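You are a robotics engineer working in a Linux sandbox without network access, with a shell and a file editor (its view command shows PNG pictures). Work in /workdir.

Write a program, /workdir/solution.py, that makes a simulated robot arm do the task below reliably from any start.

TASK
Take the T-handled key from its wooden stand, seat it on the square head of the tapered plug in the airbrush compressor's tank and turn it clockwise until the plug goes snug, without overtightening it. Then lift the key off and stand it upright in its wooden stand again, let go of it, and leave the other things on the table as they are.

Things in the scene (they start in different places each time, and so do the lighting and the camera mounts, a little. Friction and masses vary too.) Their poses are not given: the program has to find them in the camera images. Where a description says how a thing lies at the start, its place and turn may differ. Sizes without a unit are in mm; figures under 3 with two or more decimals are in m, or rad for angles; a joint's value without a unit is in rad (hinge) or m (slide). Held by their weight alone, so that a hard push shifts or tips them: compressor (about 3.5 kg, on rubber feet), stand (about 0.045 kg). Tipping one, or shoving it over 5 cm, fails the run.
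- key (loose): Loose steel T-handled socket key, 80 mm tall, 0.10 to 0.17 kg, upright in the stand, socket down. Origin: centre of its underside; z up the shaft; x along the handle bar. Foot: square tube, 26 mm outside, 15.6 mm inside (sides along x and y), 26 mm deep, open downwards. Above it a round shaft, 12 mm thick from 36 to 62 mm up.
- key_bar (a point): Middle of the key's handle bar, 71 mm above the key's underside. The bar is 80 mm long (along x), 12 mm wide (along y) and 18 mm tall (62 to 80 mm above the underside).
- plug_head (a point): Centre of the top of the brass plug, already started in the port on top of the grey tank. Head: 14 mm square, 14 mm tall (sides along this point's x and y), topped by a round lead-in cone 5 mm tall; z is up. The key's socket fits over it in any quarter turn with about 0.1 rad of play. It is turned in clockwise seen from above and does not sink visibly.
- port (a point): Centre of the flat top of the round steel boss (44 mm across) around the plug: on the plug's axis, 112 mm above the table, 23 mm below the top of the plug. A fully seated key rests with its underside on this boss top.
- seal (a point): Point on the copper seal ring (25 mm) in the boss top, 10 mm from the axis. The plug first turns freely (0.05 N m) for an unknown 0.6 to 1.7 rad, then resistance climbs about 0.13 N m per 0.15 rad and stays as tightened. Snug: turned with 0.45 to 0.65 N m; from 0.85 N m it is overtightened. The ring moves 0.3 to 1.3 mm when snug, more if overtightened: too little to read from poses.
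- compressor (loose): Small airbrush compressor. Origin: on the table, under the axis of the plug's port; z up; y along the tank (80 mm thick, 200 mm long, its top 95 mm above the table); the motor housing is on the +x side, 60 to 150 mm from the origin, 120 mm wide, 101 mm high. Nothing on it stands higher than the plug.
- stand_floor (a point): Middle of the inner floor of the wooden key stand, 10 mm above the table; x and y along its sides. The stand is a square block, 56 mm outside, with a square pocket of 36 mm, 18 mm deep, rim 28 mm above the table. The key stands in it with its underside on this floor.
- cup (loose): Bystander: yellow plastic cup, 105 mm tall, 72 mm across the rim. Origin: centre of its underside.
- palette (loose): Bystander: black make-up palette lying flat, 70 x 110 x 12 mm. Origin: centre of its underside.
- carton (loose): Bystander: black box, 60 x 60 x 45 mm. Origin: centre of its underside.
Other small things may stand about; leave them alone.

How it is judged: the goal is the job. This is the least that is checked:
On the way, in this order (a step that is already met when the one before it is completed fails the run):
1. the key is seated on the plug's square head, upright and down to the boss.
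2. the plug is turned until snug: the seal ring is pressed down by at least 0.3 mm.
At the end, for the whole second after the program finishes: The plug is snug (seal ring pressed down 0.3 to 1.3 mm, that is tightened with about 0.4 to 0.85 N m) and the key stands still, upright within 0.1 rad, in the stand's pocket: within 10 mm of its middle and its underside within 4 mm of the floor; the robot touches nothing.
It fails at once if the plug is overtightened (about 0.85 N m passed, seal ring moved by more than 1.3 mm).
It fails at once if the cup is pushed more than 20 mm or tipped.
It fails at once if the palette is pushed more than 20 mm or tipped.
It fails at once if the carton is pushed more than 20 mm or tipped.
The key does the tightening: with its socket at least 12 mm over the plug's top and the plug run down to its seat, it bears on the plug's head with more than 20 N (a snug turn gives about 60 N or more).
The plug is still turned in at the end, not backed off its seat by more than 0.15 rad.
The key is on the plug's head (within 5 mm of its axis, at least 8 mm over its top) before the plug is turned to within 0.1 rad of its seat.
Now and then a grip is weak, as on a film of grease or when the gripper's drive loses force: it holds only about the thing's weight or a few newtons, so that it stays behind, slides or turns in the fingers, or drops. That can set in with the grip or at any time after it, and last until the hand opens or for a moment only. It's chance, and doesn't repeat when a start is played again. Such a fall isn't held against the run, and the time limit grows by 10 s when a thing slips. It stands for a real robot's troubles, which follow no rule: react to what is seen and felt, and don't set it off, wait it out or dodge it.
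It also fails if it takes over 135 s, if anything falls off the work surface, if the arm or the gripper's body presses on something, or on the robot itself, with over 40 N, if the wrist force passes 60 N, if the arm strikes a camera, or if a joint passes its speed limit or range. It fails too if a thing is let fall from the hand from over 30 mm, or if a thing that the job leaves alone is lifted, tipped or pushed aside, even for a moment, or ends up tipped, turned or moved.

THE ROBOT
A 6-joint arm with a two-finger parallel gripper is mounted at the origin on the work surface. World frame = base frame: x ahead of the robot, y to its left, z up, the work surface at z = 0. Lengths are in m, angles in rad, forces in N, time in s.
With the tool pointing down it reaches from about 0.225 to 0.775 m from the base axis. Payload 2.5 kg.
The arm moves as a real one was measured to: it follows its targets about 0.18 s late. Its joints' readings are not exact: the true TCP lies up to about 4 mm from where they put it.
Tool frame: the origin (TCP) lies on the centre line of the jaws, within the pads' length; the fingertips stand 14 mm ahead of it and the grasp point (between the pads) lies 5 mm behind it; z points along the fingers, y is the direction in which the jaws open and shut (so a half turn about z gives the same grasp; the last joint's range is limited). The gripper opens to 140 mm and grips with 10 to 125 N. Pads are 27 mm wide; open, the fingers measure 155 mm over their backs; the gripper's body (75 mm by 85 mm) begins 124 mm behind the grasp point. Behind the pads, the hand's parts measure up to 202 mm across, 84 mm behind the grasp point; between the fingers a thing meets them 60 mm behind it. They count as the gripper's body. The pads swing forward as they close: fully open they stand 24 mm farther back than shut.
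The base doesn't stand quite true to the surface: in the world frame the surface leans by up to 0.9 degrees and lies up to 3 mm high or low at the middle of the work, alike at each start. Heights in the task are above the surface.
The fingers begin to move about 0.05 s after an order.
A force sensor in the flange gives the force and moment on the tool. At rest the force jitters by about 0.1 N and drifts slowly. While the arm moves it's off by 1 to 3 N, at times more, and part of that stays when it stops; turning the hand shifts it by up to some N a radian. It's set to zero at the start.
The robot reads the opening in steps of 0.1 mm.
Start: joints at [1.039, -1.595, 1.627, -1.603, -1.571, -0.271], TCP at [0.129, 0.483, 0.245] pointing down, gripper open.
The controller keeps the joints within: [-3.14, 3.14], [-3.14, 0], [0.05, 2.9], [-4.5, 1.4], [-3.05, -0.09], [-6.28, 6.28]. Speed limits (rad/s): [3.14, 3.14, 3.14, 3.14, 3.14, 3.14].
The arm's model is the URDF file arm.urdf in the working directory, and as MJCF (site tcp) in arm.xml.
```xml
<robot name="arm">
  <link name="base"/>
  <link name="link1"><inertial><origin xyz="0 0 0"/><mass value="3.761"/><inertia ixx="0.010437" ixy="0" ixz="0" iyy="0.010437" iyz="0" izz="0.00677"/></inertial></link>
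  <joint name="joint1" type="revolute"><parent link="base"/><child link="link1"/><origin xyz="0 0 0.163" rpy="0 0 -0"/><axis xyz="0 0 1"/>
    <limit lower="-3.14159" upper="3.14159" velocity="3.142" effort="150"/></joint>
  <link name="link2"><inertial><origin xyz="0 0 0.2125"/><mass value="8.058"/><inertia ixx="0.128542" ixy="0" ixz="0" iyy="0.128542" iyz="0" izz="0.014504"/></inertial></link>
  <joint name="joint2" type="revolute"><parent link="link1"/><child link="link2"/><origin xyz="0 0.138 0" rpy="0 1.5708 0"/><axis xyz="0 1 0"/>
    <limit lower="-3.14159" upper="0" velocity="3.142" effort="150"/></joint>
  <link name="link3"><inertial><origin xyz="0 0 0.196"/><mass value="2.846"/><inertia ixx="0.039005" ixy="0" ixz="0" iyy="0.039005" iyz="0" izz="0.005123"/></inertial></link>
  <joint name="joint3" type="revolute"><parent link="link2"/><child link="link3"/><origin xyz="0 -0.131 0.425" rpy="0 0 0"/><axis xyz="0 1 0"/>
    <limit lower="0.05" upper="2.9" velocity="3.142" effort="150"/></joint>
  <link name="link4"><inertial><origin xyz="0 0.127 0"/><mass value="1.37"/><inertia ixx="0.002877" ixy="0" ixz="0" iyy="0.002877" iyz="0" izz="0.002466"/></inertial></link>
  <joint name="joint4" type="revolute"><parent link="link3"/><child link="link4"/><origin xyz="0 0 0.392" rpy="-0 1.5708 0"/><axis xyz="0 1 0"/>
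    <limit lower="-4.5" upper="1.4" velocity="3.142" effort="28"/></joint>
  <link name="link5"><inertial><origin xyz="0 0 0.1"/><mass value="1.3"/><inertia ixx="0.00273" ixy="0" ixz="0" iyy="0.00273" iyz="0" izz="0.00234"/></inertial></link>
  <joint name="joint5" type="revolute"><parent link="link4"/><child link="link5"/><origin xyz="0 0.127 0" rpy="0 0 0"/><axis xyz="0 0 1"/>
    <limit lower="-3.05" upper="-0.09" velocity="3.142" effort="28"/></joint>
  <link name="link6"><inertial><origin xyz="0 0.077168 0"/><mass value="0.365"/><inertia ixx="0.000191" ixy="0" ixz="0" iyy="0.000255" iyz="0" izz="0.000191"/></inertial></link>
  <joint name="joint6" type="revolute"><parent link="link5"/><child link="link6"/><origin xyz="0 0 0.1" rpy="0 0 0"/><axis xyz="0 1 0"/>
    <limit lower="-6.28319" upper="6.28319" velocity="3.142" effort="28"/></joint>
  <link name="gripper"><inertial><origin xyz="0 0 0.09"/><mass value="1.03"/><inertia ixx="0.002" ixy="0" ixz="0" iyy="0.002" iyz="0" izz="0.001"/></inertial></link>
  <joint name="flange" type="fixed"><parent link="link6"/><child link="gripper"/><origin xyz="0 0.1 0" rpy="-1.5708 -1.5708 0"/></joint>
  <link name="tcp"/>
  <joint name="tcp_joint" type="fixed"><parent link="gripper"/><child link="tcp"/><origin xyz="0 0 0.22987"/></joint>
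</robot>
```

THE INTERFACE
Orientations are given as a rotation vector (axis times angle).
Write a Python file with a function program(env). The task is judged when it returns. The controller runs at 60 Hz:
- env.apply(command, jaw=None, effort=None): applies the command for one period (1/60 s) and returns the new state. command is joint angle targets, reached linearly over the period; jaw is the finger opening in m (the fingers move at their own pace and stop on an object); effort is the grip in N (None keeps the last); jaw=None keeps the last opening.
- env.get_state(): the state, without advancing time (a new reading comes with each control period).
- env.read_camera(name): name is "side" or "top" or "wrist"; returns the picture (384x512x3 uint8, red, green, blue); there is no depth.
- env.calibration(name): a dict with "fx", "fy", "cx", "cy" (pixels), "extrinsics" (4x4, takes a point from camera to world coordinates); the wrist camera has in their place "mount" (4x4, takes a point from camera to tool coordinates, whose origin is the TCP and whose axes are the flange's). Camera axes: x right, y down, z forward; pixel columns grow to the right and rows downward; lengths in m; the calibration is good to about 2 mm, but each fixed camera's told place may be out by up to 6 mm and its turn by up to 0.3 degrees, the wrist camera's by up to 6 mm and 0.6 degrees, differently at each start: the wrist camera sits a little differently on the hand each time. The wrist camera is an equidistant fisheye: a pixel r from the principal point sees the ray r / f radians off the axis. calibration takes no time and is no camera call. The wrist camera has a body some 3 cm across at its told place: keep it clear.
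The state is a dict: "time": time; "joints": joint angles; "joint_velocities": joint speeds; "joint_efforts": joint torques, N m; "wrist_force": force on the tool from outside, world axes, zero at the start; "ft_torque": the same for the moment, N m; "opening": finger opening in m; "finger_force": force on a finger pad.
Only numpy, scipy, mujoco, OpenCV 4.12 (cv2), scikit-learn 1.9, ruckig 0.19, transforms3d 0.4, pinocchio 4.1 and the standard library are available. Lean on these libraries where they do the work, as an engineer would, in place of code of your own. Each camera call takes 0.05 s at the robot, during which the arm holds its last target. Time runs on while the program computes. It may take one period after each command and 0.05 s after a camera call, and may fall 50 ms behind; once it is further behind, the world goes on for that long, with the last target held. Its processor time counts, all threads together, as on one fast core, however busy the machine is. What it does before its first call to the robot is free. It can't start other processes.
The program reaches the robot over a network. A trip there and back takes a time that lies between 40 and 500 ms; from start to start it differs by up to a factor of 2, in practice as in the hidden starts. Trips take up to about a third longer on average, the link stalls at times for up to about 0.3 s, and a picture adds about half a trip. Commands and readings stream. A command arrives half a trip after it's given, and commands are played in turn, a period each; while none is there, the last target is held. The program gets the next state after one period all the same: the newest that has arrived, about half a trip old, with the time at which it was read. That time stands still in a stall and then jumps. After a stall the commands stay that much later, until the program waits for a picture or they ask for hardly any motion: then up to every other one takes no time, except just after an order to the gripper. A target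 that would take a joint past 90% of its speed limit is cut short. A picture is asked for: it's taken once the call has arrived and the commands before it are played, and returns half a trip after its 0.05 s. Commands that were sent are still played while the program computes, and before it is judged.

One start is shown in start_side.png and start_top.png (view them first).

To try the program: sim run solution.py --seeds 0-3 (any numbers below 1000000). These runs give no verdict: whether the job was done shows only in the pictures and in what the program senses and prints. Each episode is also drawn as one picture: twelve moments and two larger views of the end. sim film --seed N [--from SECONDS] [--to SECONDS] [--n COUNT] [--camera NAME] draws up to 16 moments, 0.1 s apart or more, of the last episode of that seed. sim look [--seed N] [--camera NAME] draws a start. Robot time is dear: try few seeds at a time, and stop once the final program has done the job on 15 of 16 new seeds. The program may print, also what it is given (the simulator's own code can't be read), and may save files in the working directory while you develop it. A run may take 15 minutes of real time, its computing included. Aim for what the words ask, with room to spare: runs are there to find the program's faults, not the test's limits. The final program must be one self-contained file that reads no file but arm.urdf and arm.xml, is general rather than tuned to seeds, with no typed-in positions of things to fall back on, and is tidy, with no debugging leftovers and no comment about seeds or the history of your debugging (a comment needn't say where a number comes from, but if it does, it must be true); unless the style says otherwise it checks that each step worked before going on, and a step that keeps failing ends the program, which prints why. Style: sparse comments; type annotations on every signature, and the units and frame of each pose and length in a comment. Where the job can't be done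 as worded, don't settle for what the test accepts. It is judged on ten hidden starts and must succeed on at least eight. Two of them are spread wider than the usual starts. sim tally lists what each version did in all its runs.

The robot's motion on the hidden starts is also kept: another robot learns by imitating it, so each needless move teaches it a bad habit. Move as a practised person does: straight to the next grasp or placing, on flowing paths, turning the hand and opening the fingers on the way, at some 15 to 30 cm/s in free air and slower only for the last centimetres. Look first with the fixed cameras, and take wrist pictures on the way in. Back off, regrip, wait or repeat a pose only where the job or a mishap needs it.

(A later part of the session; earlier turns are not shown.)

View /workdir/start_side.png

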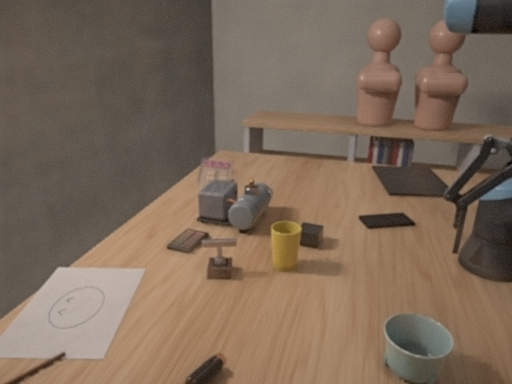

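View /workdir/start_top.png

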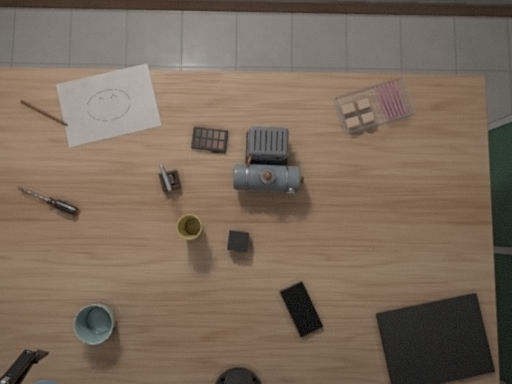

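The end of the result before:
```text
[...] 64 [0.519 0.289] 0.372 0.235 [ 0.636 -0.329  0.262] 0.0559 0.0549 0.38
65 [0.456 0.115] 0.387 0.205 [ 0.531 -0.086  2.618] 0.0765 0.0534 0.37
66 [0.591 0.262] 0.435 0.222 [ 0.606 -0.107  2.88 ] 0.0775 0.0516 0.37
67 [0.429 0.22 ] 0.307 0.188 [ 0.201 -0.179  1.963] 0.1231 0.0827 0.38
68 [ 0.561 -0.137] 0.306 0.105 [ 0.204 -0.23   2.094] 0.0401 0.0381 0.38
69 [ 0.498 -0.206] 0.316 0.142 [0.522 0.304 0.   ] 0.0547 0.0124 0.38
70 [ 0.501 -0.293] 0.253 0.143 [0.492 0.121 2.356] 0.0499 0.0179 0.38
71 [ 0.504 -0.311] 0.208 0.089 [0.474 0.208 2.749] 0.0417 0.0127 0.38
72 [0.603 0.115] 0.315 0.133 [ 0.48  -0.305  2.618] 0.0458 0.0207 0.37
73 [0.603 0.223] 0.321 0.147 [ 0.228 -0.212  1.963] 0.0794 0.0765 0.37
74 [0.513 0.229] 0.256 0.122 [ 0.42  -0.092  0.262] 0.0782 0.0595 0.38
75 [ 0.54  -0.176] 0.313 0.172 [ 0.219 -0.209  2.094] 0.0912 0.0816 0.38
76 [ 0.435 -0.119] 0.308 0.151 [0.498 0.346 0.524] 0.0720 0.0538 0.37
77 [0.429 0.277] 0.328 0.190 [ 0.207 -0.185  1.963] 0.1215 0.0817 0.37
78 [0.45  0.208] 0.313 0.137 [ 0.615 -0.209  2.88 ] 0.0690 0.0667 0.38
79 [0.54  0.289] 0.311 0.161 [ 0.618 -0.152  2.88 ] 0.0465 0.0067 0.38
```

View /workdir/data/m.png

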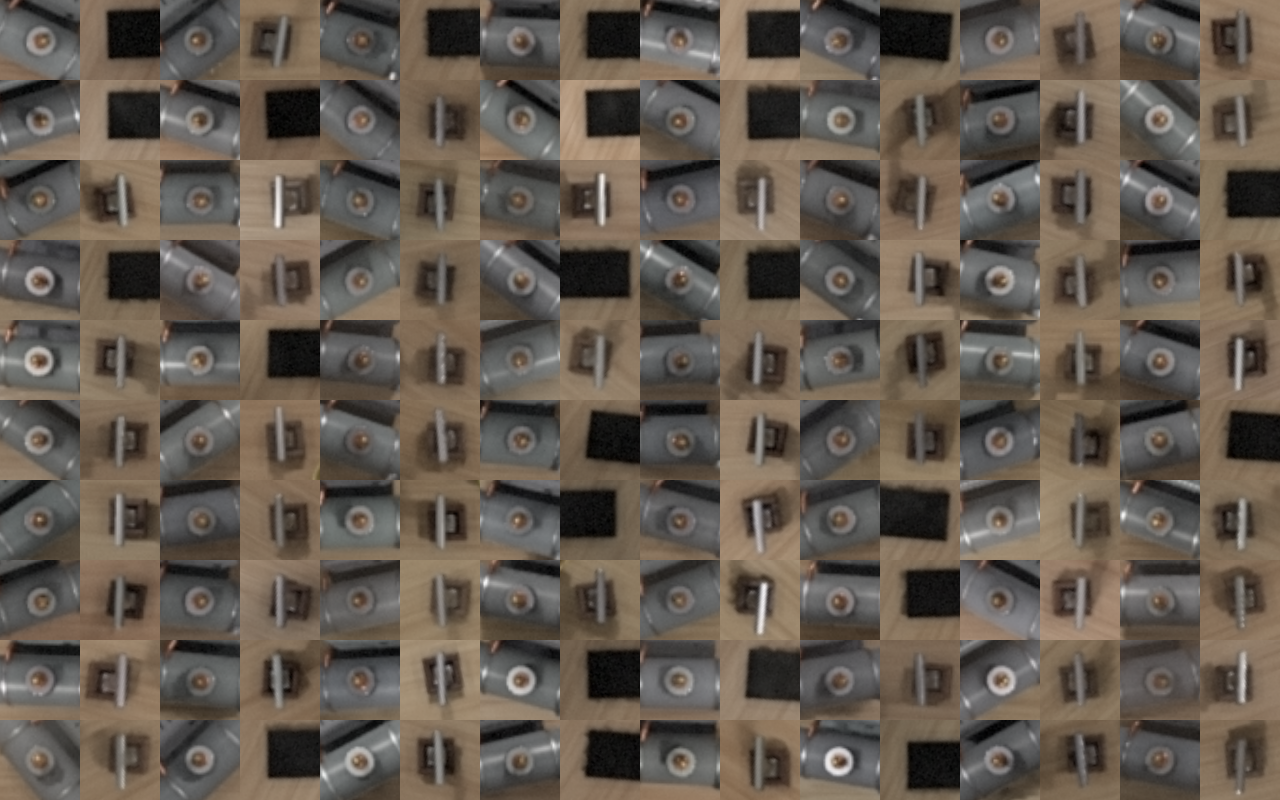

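```bash
cd /workdir; python - <<'E'
import re
s=open('dev/det.py').read()
s=s.replace("""        fl=lambda x,y:(abs(x)<0.026)&(abs(y)>0.009)&(abs(y)<0.017)
""","""        fl=lambda x,y:(abs(x)<0.028)&(y>0.008)&(y<0.016)
        fr=lambda x,y:(abs(x)<0.028)&(-y>0.008)&(-y<0.016)
""").replace("r=mean(B,yaw,bar,14)-mean(B,yaw,fl,14)","r=mean(B,yaw,bar,14)-np.maximum(mean(B,yaw,fl,14),mean(B,yaw,fr,14))")
open('dev/det.py','w').write(s)
E
python dev/det.py | awk '{print $(NF-2)/$(NF-1), $(NF-2)}' | sort -n | head -8
python - <<'E'
import mujoco,numpy as np
m=mujoco.MjModel.from_xml_path('/workdir/arm.xml');d=mujoco.MjData(m)
d.qpos[:]=[1.039, -1.595, 1.627, -1.603, -1.571, -0.271];mujoco.mj_kinematics(m,d);print(d.site_xpos,d.site_xmat.reshape(3,3).round(3))
E
```

View /workdir/data/m.png

```text
1.00936 0.0539
1.01129 0.0627
1.01633 0.0747
1.03125 0.0660
1.04591 0.0729
1.08246 0.0827
1.08706 0.0462
1.09932 0.0642
[[0.12876521 0.48298742 0.24548191]] [[ 0.258  0.966  0.   ]
 [ 0.966 -0.258  0.   ]
 [ 0.     0.    -1.   ]]
```

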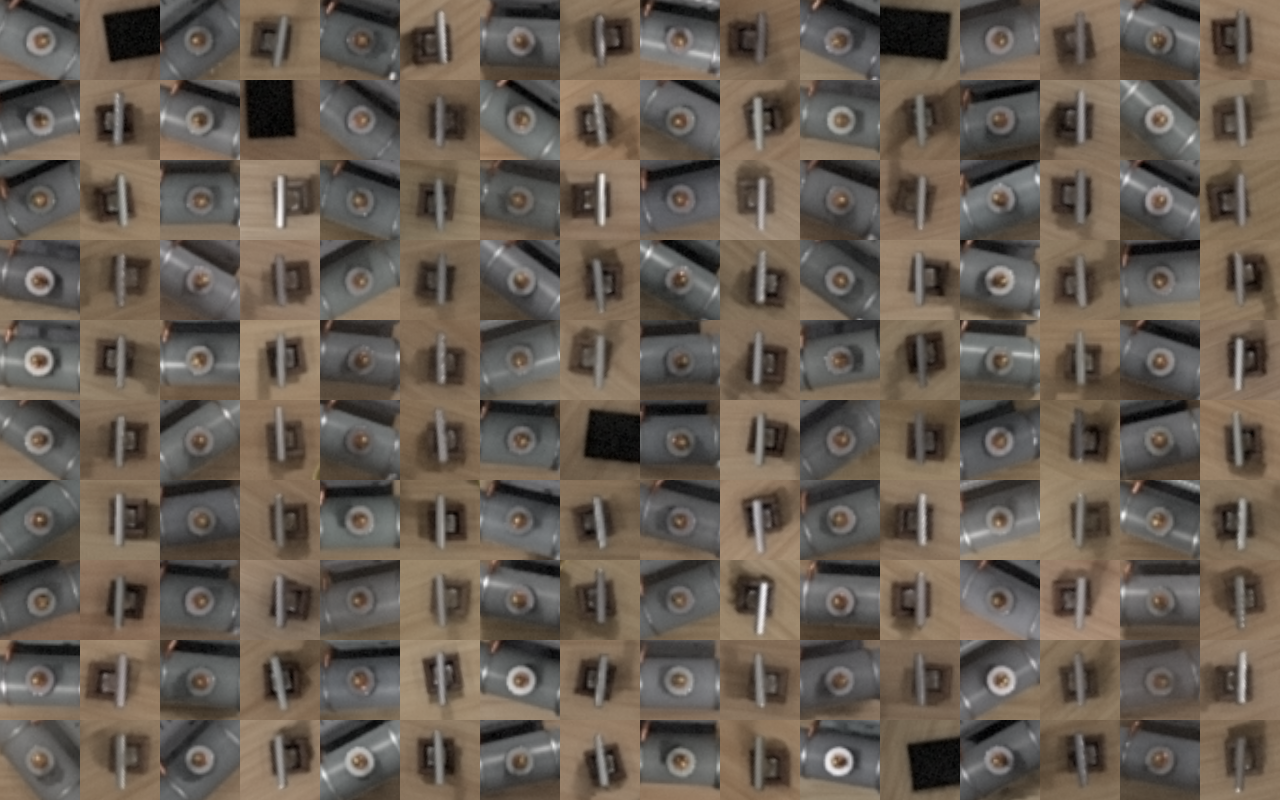

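```bash
cd /workdir; sed -i 's/astype(np.float32)+1$/astype(np.float32)+12/' dev/det.py; sed -i 's/B=np.log(top\[...,2\])/B=np.log(top[...,2]+20)/; s/L=np.log(low\[...,0\])/L=np.log(np.maximum(low[...,0],0.4*wood[0]))/' dev/det.py;  python dev/det.py | awk '{print $(NF-2)/$(NF-1), $(NF-2)}' | sort -n | head -4
cat > dev/infra.py <<'E'
import numpy as np, mujoco
from scipy.spatial.transform import Rotation as Rot
M=mujoco.MjModel.from_xml_path('/workdir/arm.xml');D=mujoco.MjData(M)
def fk(q):
    D.qpos[:]=q;mujoco.mj_kinematics(M,D);T=np.eye(4);T[:3,3]=D.site_xpos[0];T[:3,:3]=D.site_xmat[0].reshape(3,3);return T
def pose(p):
    c,s=np.cos(p[3]),np.sin(p[3]);T=np.eye(4);T[:3,:3]=[[c,s,0],[s,-c,0],[0,0,-1]];T[:3,3]=p[:3];return T
def ik(T,q):
    q=q.copy();J=np.zeros((6,6))
    for _ in range(3):
        C=fk(q);mujoco.mj_comPos(M,D);mujoco.mj_jacSite(M,D,J[:3],J[3:],0)
        E=T[:3,:3]@C[:3,:3].T
        q+=np.linalg.solve(J,np.r_[T[:3,3]-C[:3,3],0.5*np.array([E[2,1]-E[1,2],E[0,2]-E[2,0],E[1,0]-E[0,1]])])
    return q
class Arm:
    def __init__(s,env):
        s.env=env;s.st=env.get_state();s.q=s.st['joints'].copy();T=fk(s.q);s.p=np.r_[T[:3,3],np.arctan2(T[1,0],T[0,0])];s.log=[];s.pics=[]
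    def step(s,p,jaw=None,effort=None):
        s.p=np.array(p,float);s.q=ik(pose(p),s.q);s.st=s.env.apply(s.q,jaw,effort);s.log.append((s.p,s.q,s.st))
    def move(s,p,v=0.2,jaw=None):
        a=s.p.copy();p=np.array(p,float);n=int(60*max(0.5,1.5*np.linalg.norm(p[:3]-a[:3])/v,1.5*abs(p[3]-a[3])/1.5))
        for i in range(1,n+1):
            u=i/n;s.step(a+(p-a)*u**3*(10-15*u+6*u*u),jaw)
    def wait(s,t,jaw=None,effort=None):
        for _ in range(int(t*60)):s.step(s.p,jaw,effort)
    def pic(s,tag,settle=0.35):
        s.wait(settle);t0=s.st['time'];im=s.env.read_camera('wrist');s.st=s.env.get_state()
        s.pics.append(dict(tag=tag,im=im,st=s.st,t0=t0,p=s.p,q=s.q))
E
cat > dev/col.py <<'E'
import sys;sys.path.insert(0,'/workdir/dev')
from infra import *
from det import *
def program(env):
    a=Arm(env);im=env.read_camera('top');cal=env.calibration('top')
    plug,_,_,key,_,_=survey(View(im,cal,cal['extrinsics'],False));print(plug,key)
    y=(key[2]+np.pi/2)%np.pi-np.pi/2
    a.pic('start',0)
    a.move([key[0],key[1],0.16,y],jaw=0.05);a.pic('k0')
    a.move([key[0],key[1],0.13,y+1.3]);a.pic('k1')
    a.move([key[0],key[1],0.13,y-1.3]);a.pic('k2')
    a.move([key[0]+0.05,key[1]-0.05,0.2,y-2.6]);a.pic('k3')
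    a.move([key[0]-0.06,key[1]+0.06,0.25,y]);a.pic('k4')
    a.move([key[0],key[1],0.115,y]);a.pic('k5')
    a.move([key[0],key[1],0.082,y]);a.pic('k6')
    a.wait(1.2,0.0,50);a.pic('g0')
    a.move([key[0],key[1],0.13,y]);a.pic('g1')
    a.move([key[0],key[1],0.24,y])
    a.move([plug[0]-0.04,plug[1],0.24,0]);a.pic('p0')
    a.move([plug[0]-0.03,plug[1],0.225,0]);a.pic('p1')
    a.move([plug[0],plug[1],0.24,0]);a.pic('p2')
    a.move([plug[0],plug[1]+0.03,0.225,1.2]);a.pic('p3')
    a.move([plug[0]-0.025,plug[1]+0.025,0.225,-0.8]);a.pic('p4')
    a.move([plug[0]-0.03,plug[1],0.225,0]);a.move([plug[0]-0.03,plug[1],0.195,0]);a.pic('p5')
    f0=a.st['wrist_force'][2]
    while a.st['wrist_force'][2]-f0<6 and a.p[2]>0.15: a.step(a.p-[0,0,0.003/60,0])
    a.wait(1.0);a.move(a.p+[0,0,0.03,0]);a.wait(0.5)
    pickle.dump(dict(top=im,topcal=cal,cal=env.calibration('wrist'),pics=a.pics,log=a.log,plug=plug,key=key),open('data/col_%d.pkl'%time.time(),'wb'))
E
sim run dev/col.py --seeds 0-0; ls data
```

```text
1.53769 0.0306
1.59864 0.0235
2 0.0376
2.81429 0.0394
seed 0: ran (45.27 s, 0.53 s of it while the program computed)
  peaks (forces smoothed over 0.04 s; joint_speed as a share of its limit): {'wrist_N': 18.81, 'joint_speed': 0.58}
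  printed:
    [ 0.522 -0.269] [0.504      0.16       0.39269908]
seed 0 drawn, picture: /workdir/pics/film_3_0.png
1 run
cap_1799213375542.pkl
cap_1799213376007.pkl
col_1799213830.pkl
m.png
m2.png
top
```

```bash
cd /workdir; python -c "
import pickle,glob,cv2,numpy as np
d=pickle.load(open(sorted(glob.glob('data/col*'))[-1],'rb'))
ims=[p['im'][...,::-1] for p in d['pics']];print([p['tag'] for p in d['pics']])
cv2.imwrite('data/m.png',np.vstack([np.hstack(ims[i:i+4]) for i in range(0,16,4)]))
"
```

View /workdir/data/m.png

View /workdir/pics/film_3_0.png

```text
['start', 'k0', 'k1', 'k2', 'k3', 'k4', 'k5', 'k6', 'g0', 'g1', 'p0', 'p1', 'p2', 'p3', 'p4', 'p5']
```

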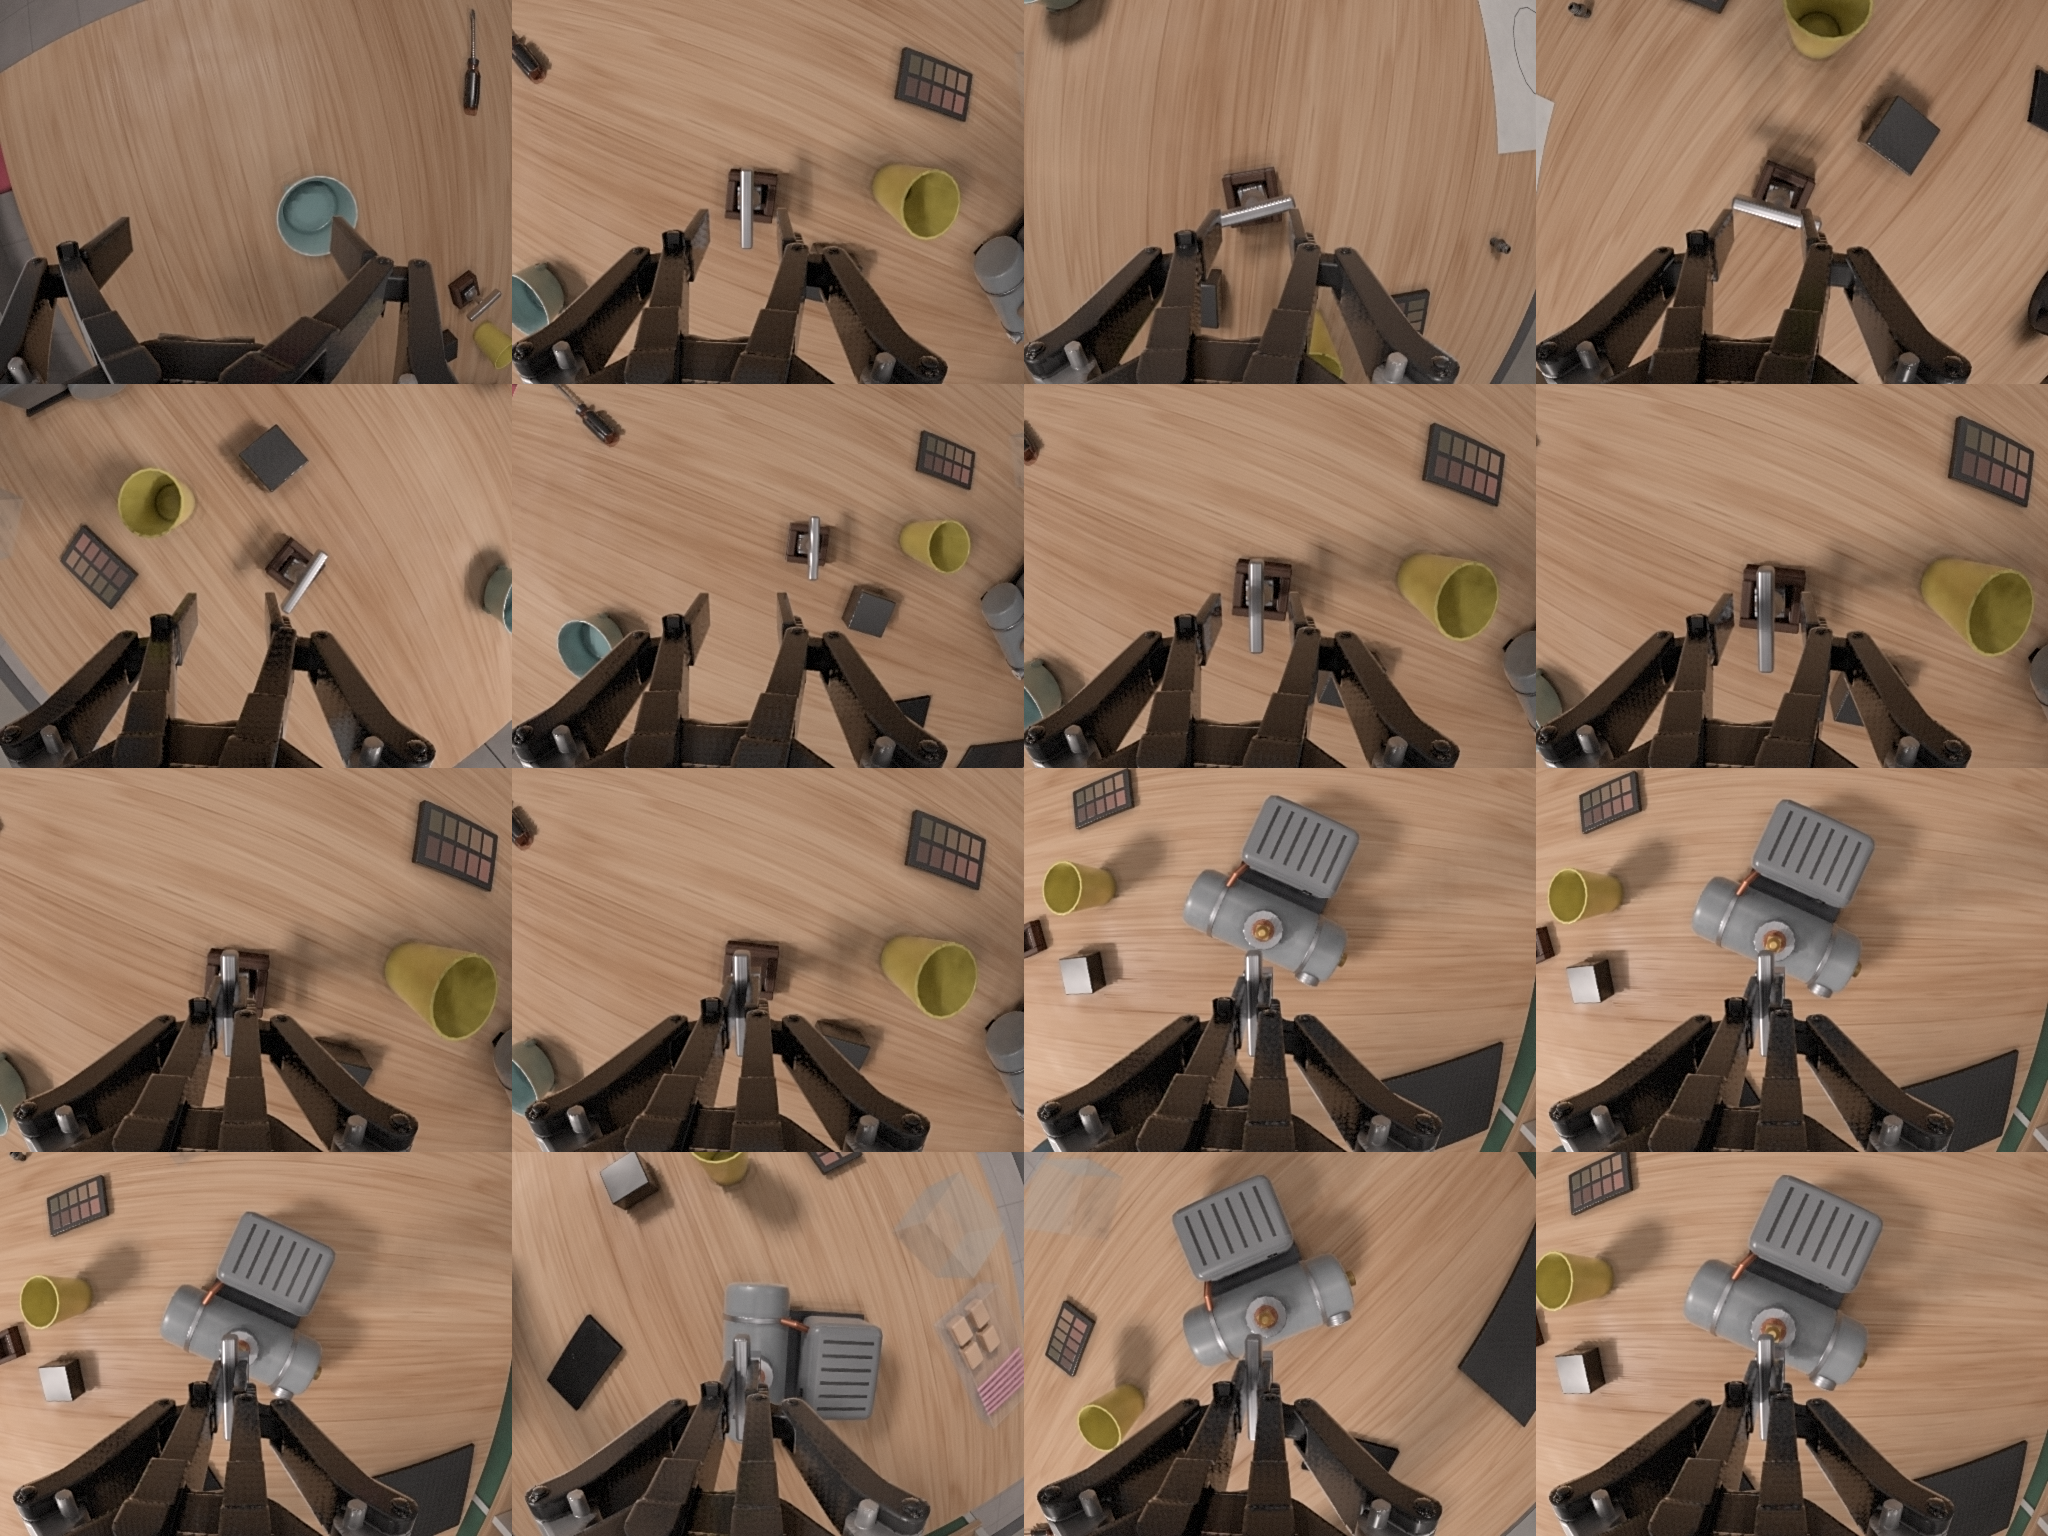

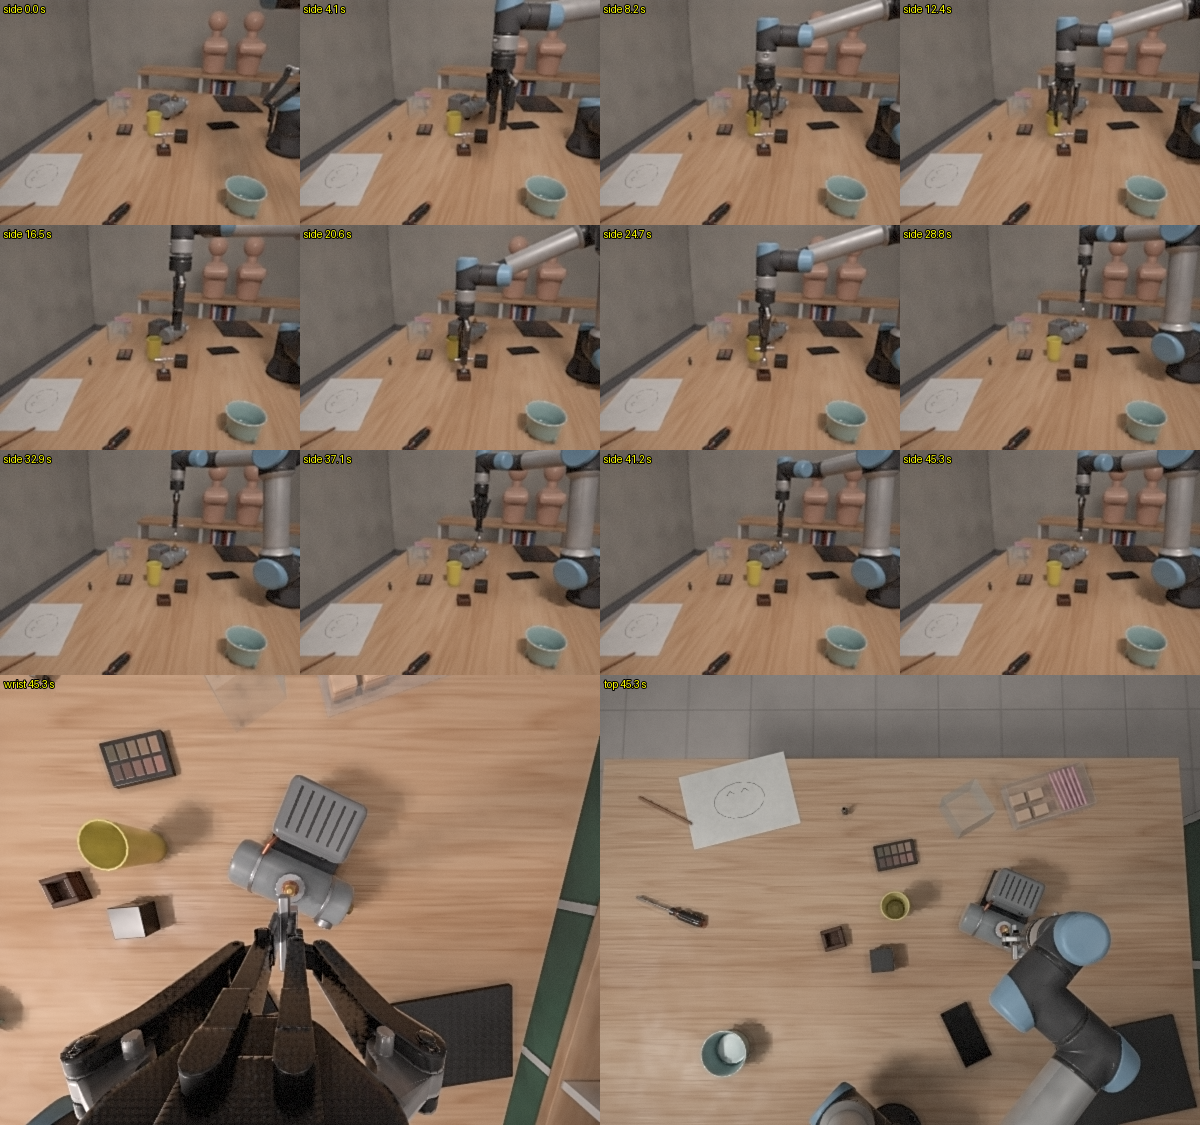

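```bash
cd /workdir; cat > dev/plot.py <<'E'
import numpy as np,cv2
def plot(t,rows,path,W=1500,H=170):
    out=[]
    for name,Y in rows:
        Y=np.asarray(Y,float).reshape(len(t),-1);im=np.full((H,W,3),255,np.uint8);lo,hi=Y.min(),Y.max()+1e-9
        X=((t-t[0])/(t[-1]-t[0])*(W-70)+60)
        st=1 if t[-1]-t[0]<25 else 5
        for k in np.arange(np.ceil(t[0]/st)*st,t[-1],st):
            x=int((k-t[0])/(t[-1]-t[0])*(W-70)+60);cv2.line(im,(x,0),(x,H),(225,225,225));cv2.putText(im,'%g'%k,(x,H-2),0,0.35,(0,0,0))
        if lo<0<hi: y=int(H-10-(0-lo)/(hi-lo)*(H-20));cv2.line(im,(60,y),(W,y),(200,200,200))
        for j in range(Y.shape[1]):
            cv2.polylines(im,[np.c_[X,H-10-(Y[:,j]-lo)/(hi-lo)*(H-20)].astype(np.int32)],False,[(0,0,220),(0,150,0),(220,0,0),(0,0,0)][j%4],1,cv2.LINE_AA)
        cv2.putText(im,'%.4g'%hi,(0,12),0,0.4,(0,0,0));cv2.putText(im,'%.4g'%lo,(0,H-8),0,0.4,(0,0,0));cv2.putText(im,name,(0,H//2),0,0.5,(0,0,0));im[-1]=0;out.append(im)
    cv2.imwrite(path,np.vstack(out))
E
python -c "
import sys;sys.path.insert(0,'dev')
from infra import *;from plot import *
import pickle,glob,cv2,numpy as np
d=pickle.load(open(sorted(glob.glob('data/col*'))[-1],'rb'))
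P={p['tag']:p['im'][...,::-1] for p in d['pics']}
z=lambda k,x,y:cv2.resize(P[k][y:y+160,x:x+100],None,fx=5,fy=5,interpolation=cv2.INTER_CUBIC)
cv2.imwrite('data/m.png',np.vstack([np.hstack([z('k0',190,140),z('k5',190,150),z('k6',190,150),z('g1',190,150)]),np.hstack([z('p0',190,130),z('p1',190,130),z('p4',190,130),z('p5',190,130)])]))
L=d['log'];t=np.array([l[2]['time'] for l in L]);g=lambda k:np.array([l[2][k] for l in L])
pos=np.array([fk(l[2]['joints'])[:3,3] for l in L]);cmd=np.array([l[0] for l in L])
plot(t,[('F',g('wrist_force')),('T',g('ft_torque')),('Tz',g('ft_torque')[:,2]),('yaw',cmd[:,3]),('err',np.clip((pos-cmd[:,:3])*1e3,-2,2)),('open',g('opening')),('ff',g('finger_force'))],'data/m2.png')
for i in range(len(L)-150,len(L)-60,3):print(round(t[i],3),(cmd[i,2]*1e3).round(2),(pos[i,2]*1e3).round(2),L[i][2]['wrist_force'].round(1),L[i][2]['ft_torque'].round(3),L[i][2]['opening'])
for p in d['pics']:print(p['tag'],p['t0'],p['st']['time'],((fk(p['st']['joints'])[:3,3]-p['p'][:3])*1e3).round(2),p['st']['opening'],p['st']['finger_force'])
"
```

View /workdir/data/m.png

View /workdir/data/m2.png

```text
41.158 189.3 190.67 [ 4.6 -4.7 -1.1] [-0.139 -0.144 -0.051] 0.009261
41.217 189.15 190.49 [ 4.3 -4.5 -1.7] [-0.129 -0.156 -0.05 ] 0.009261
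41.242 189.0 190.42 [ 4.5 -4.1 -1.4] [-0.136 -0.152 -0.056] 0.009261
41.308 188.85 190.22 [ 4.6 -4.4 -1.6] [-0.146 -0.154 -0.054] 0.009261
41.367 188.7 190.05 [ 4.3 -4.4 -1.9] [-0.132 -0.141 -0.059] 0.009261
41.417 188.55 189.89 [ 4.5 -4.4 -1.6] [-0.13  -0.155 -0.059] 0.009261
41.467 188.4 189.75 [ 4.7 -4.3 -0.7] [-0.118 -0.13  -0.046] 0.009261
41.5 188.25 189.69 [ 3.9 -3.9  0.4] [-0.011 -0.025 -0.057] 0.009261
41.567 188.1 189.64 [ 4.  -3.8  2.3] [ 0.073  0.085 -0.046] 0.009261
41.617 187.95 189.6 [ 3.6 -3.5  3.4] [ 0.13   0.154 -0.055] 0.009261
41.658 187.85 189.57 [ 3.6 -2.9  4.6] [ 0.183  0.241 -0.046] 0.009261
41.717 187.85 189.53 [ 3.3 -2.9  6.1] [ 0.291  0.378 -0.049] 0.009261
41.758 187.85 189.49 [ 2.6 -2.6  7.6] [ 0.374  0.494 -0.054] 0.009261
41.817 187.85 189.44 [ 2.2 -2.9  9.2] [ 0.489  0.644 -0.062] 0.009261
41.867 187.85 189.41 [ 1.8 -2.1 10.9] [ 0.583  0.791 -0.053] 0.009261
41.908 187.85 189.39 [ 1.7 -2.1 11.9] [ 0.658  0.898 -0.043] 0.009261
41.967 187.85 189.34 [ 1.4 -2.1 13.8] [ 0.774  1.06  -0.056] 0.009261
42.008 187.85 189.31 [ 0.9 -1.8 15. ] [ 0.853  1.174 -0.059] 0.009261
42.067 187.85 189.27 [ 0.8 -1.  16.5] [ 0.956  1.316 -0.042] 0.009261
42.117 187.85 189.25 [ 0.5 -1.4 16.8] [ 1.007  1.384 -0.043] 0.009261
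42.158 187.85 189.25 [ 0.5 -1.3 17. ] [ 1.045  1.426 -0.043] 0.009261
42.217 187.85 189.23 [ 0.1 -1.  17.4] [ 1.063  1.458 -0.041] 0.009261
42.258 187.85 189.24 [ 0.1 -1.1 17.7] [ 1.065  1.484 -0.042] 0.009261
42.317 187.85 189.23 [ 0.3 -1.3 17.5] [ 1.064  1.484 -0.055] 0.009261
42.367 187.85 189.23 [ 0.2 -1.3 17.8] [ 1.078  1.49  -0.049] 0.009261
42.392 187.85 189.23 [ 0.2 -1.1 17.9] [ 1.071  1.486 -0.049] 0.009261
42.458 187.85 189.23 [ 0.3 -1.4 17.4] [ 1.075  1.486 -0.058] 0.009261
42.517 187.85 189.23 [ 0.3 -0.9 18. ] [ 1.08   1.502 -0.041] 0.009261
42.55 187.85 189.24 [ 0.1 -1.2 18. ] [ 1.081  1.498 -0.049] 0.009261
42.608 187.85 189.23 [-0.2 -1.3 18. ] [ 1.067  1.495 -0.044] 0.009261
start 0.0 1.4167 [0.   0.01 0.01] 0.13994399999999999 0.0
k0 5.5333 6.0917 [-0. -0. -0.] 0.04998 0.0
k1 7.7417 8.25 [-0. -0. -0.] 0.04998 0.0
k2 11.2083 11.7333 [-0.    0.   -0.01] 0.04998 0.0
k3 13.3833 13.9167 [-0.    0.01 -0.01] 0.04998 0.0
k4 16.8667 17.3833 [-0. -0. -0.] 0.04998 0.0
k5 18.9167 19.4333 [-0.01  0.    0.01] 0.04998 0.0
k6 20.2917 20.8417 [-0.    0.    0.01] 0.04998 0.0
g0 22.3917 22.9083 [ 0.19 -0.01  0.25] 0.009261 51.193872084186296
g1 23.775 24.3 [-0.1  -0.01 -0.17] 0.009261 50.76339840888977
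p0 28.6833 29.275 [-0.06  0.07 -0.17] 0.009261 50.74349820613861
p1 30.1083 30.7583 [-0.06  0.05 -0.16] 0.009261 50.74504315853119
p2 31.6167 32.125 [-0.08  0.05 -0.18] 0.009261 50.74525237083435
p3 33.675 34.2 [-0.06  0.05 -0.16] 0.009261 50.792702436447144
p4 36.5667 37.1 [-0.06  0.05 -0.16] 0.009261 50.698052644729614
p5 38.7417 39.2667 [-0.07  0.06 -0.14] 0.009261 50.79966366291046
```

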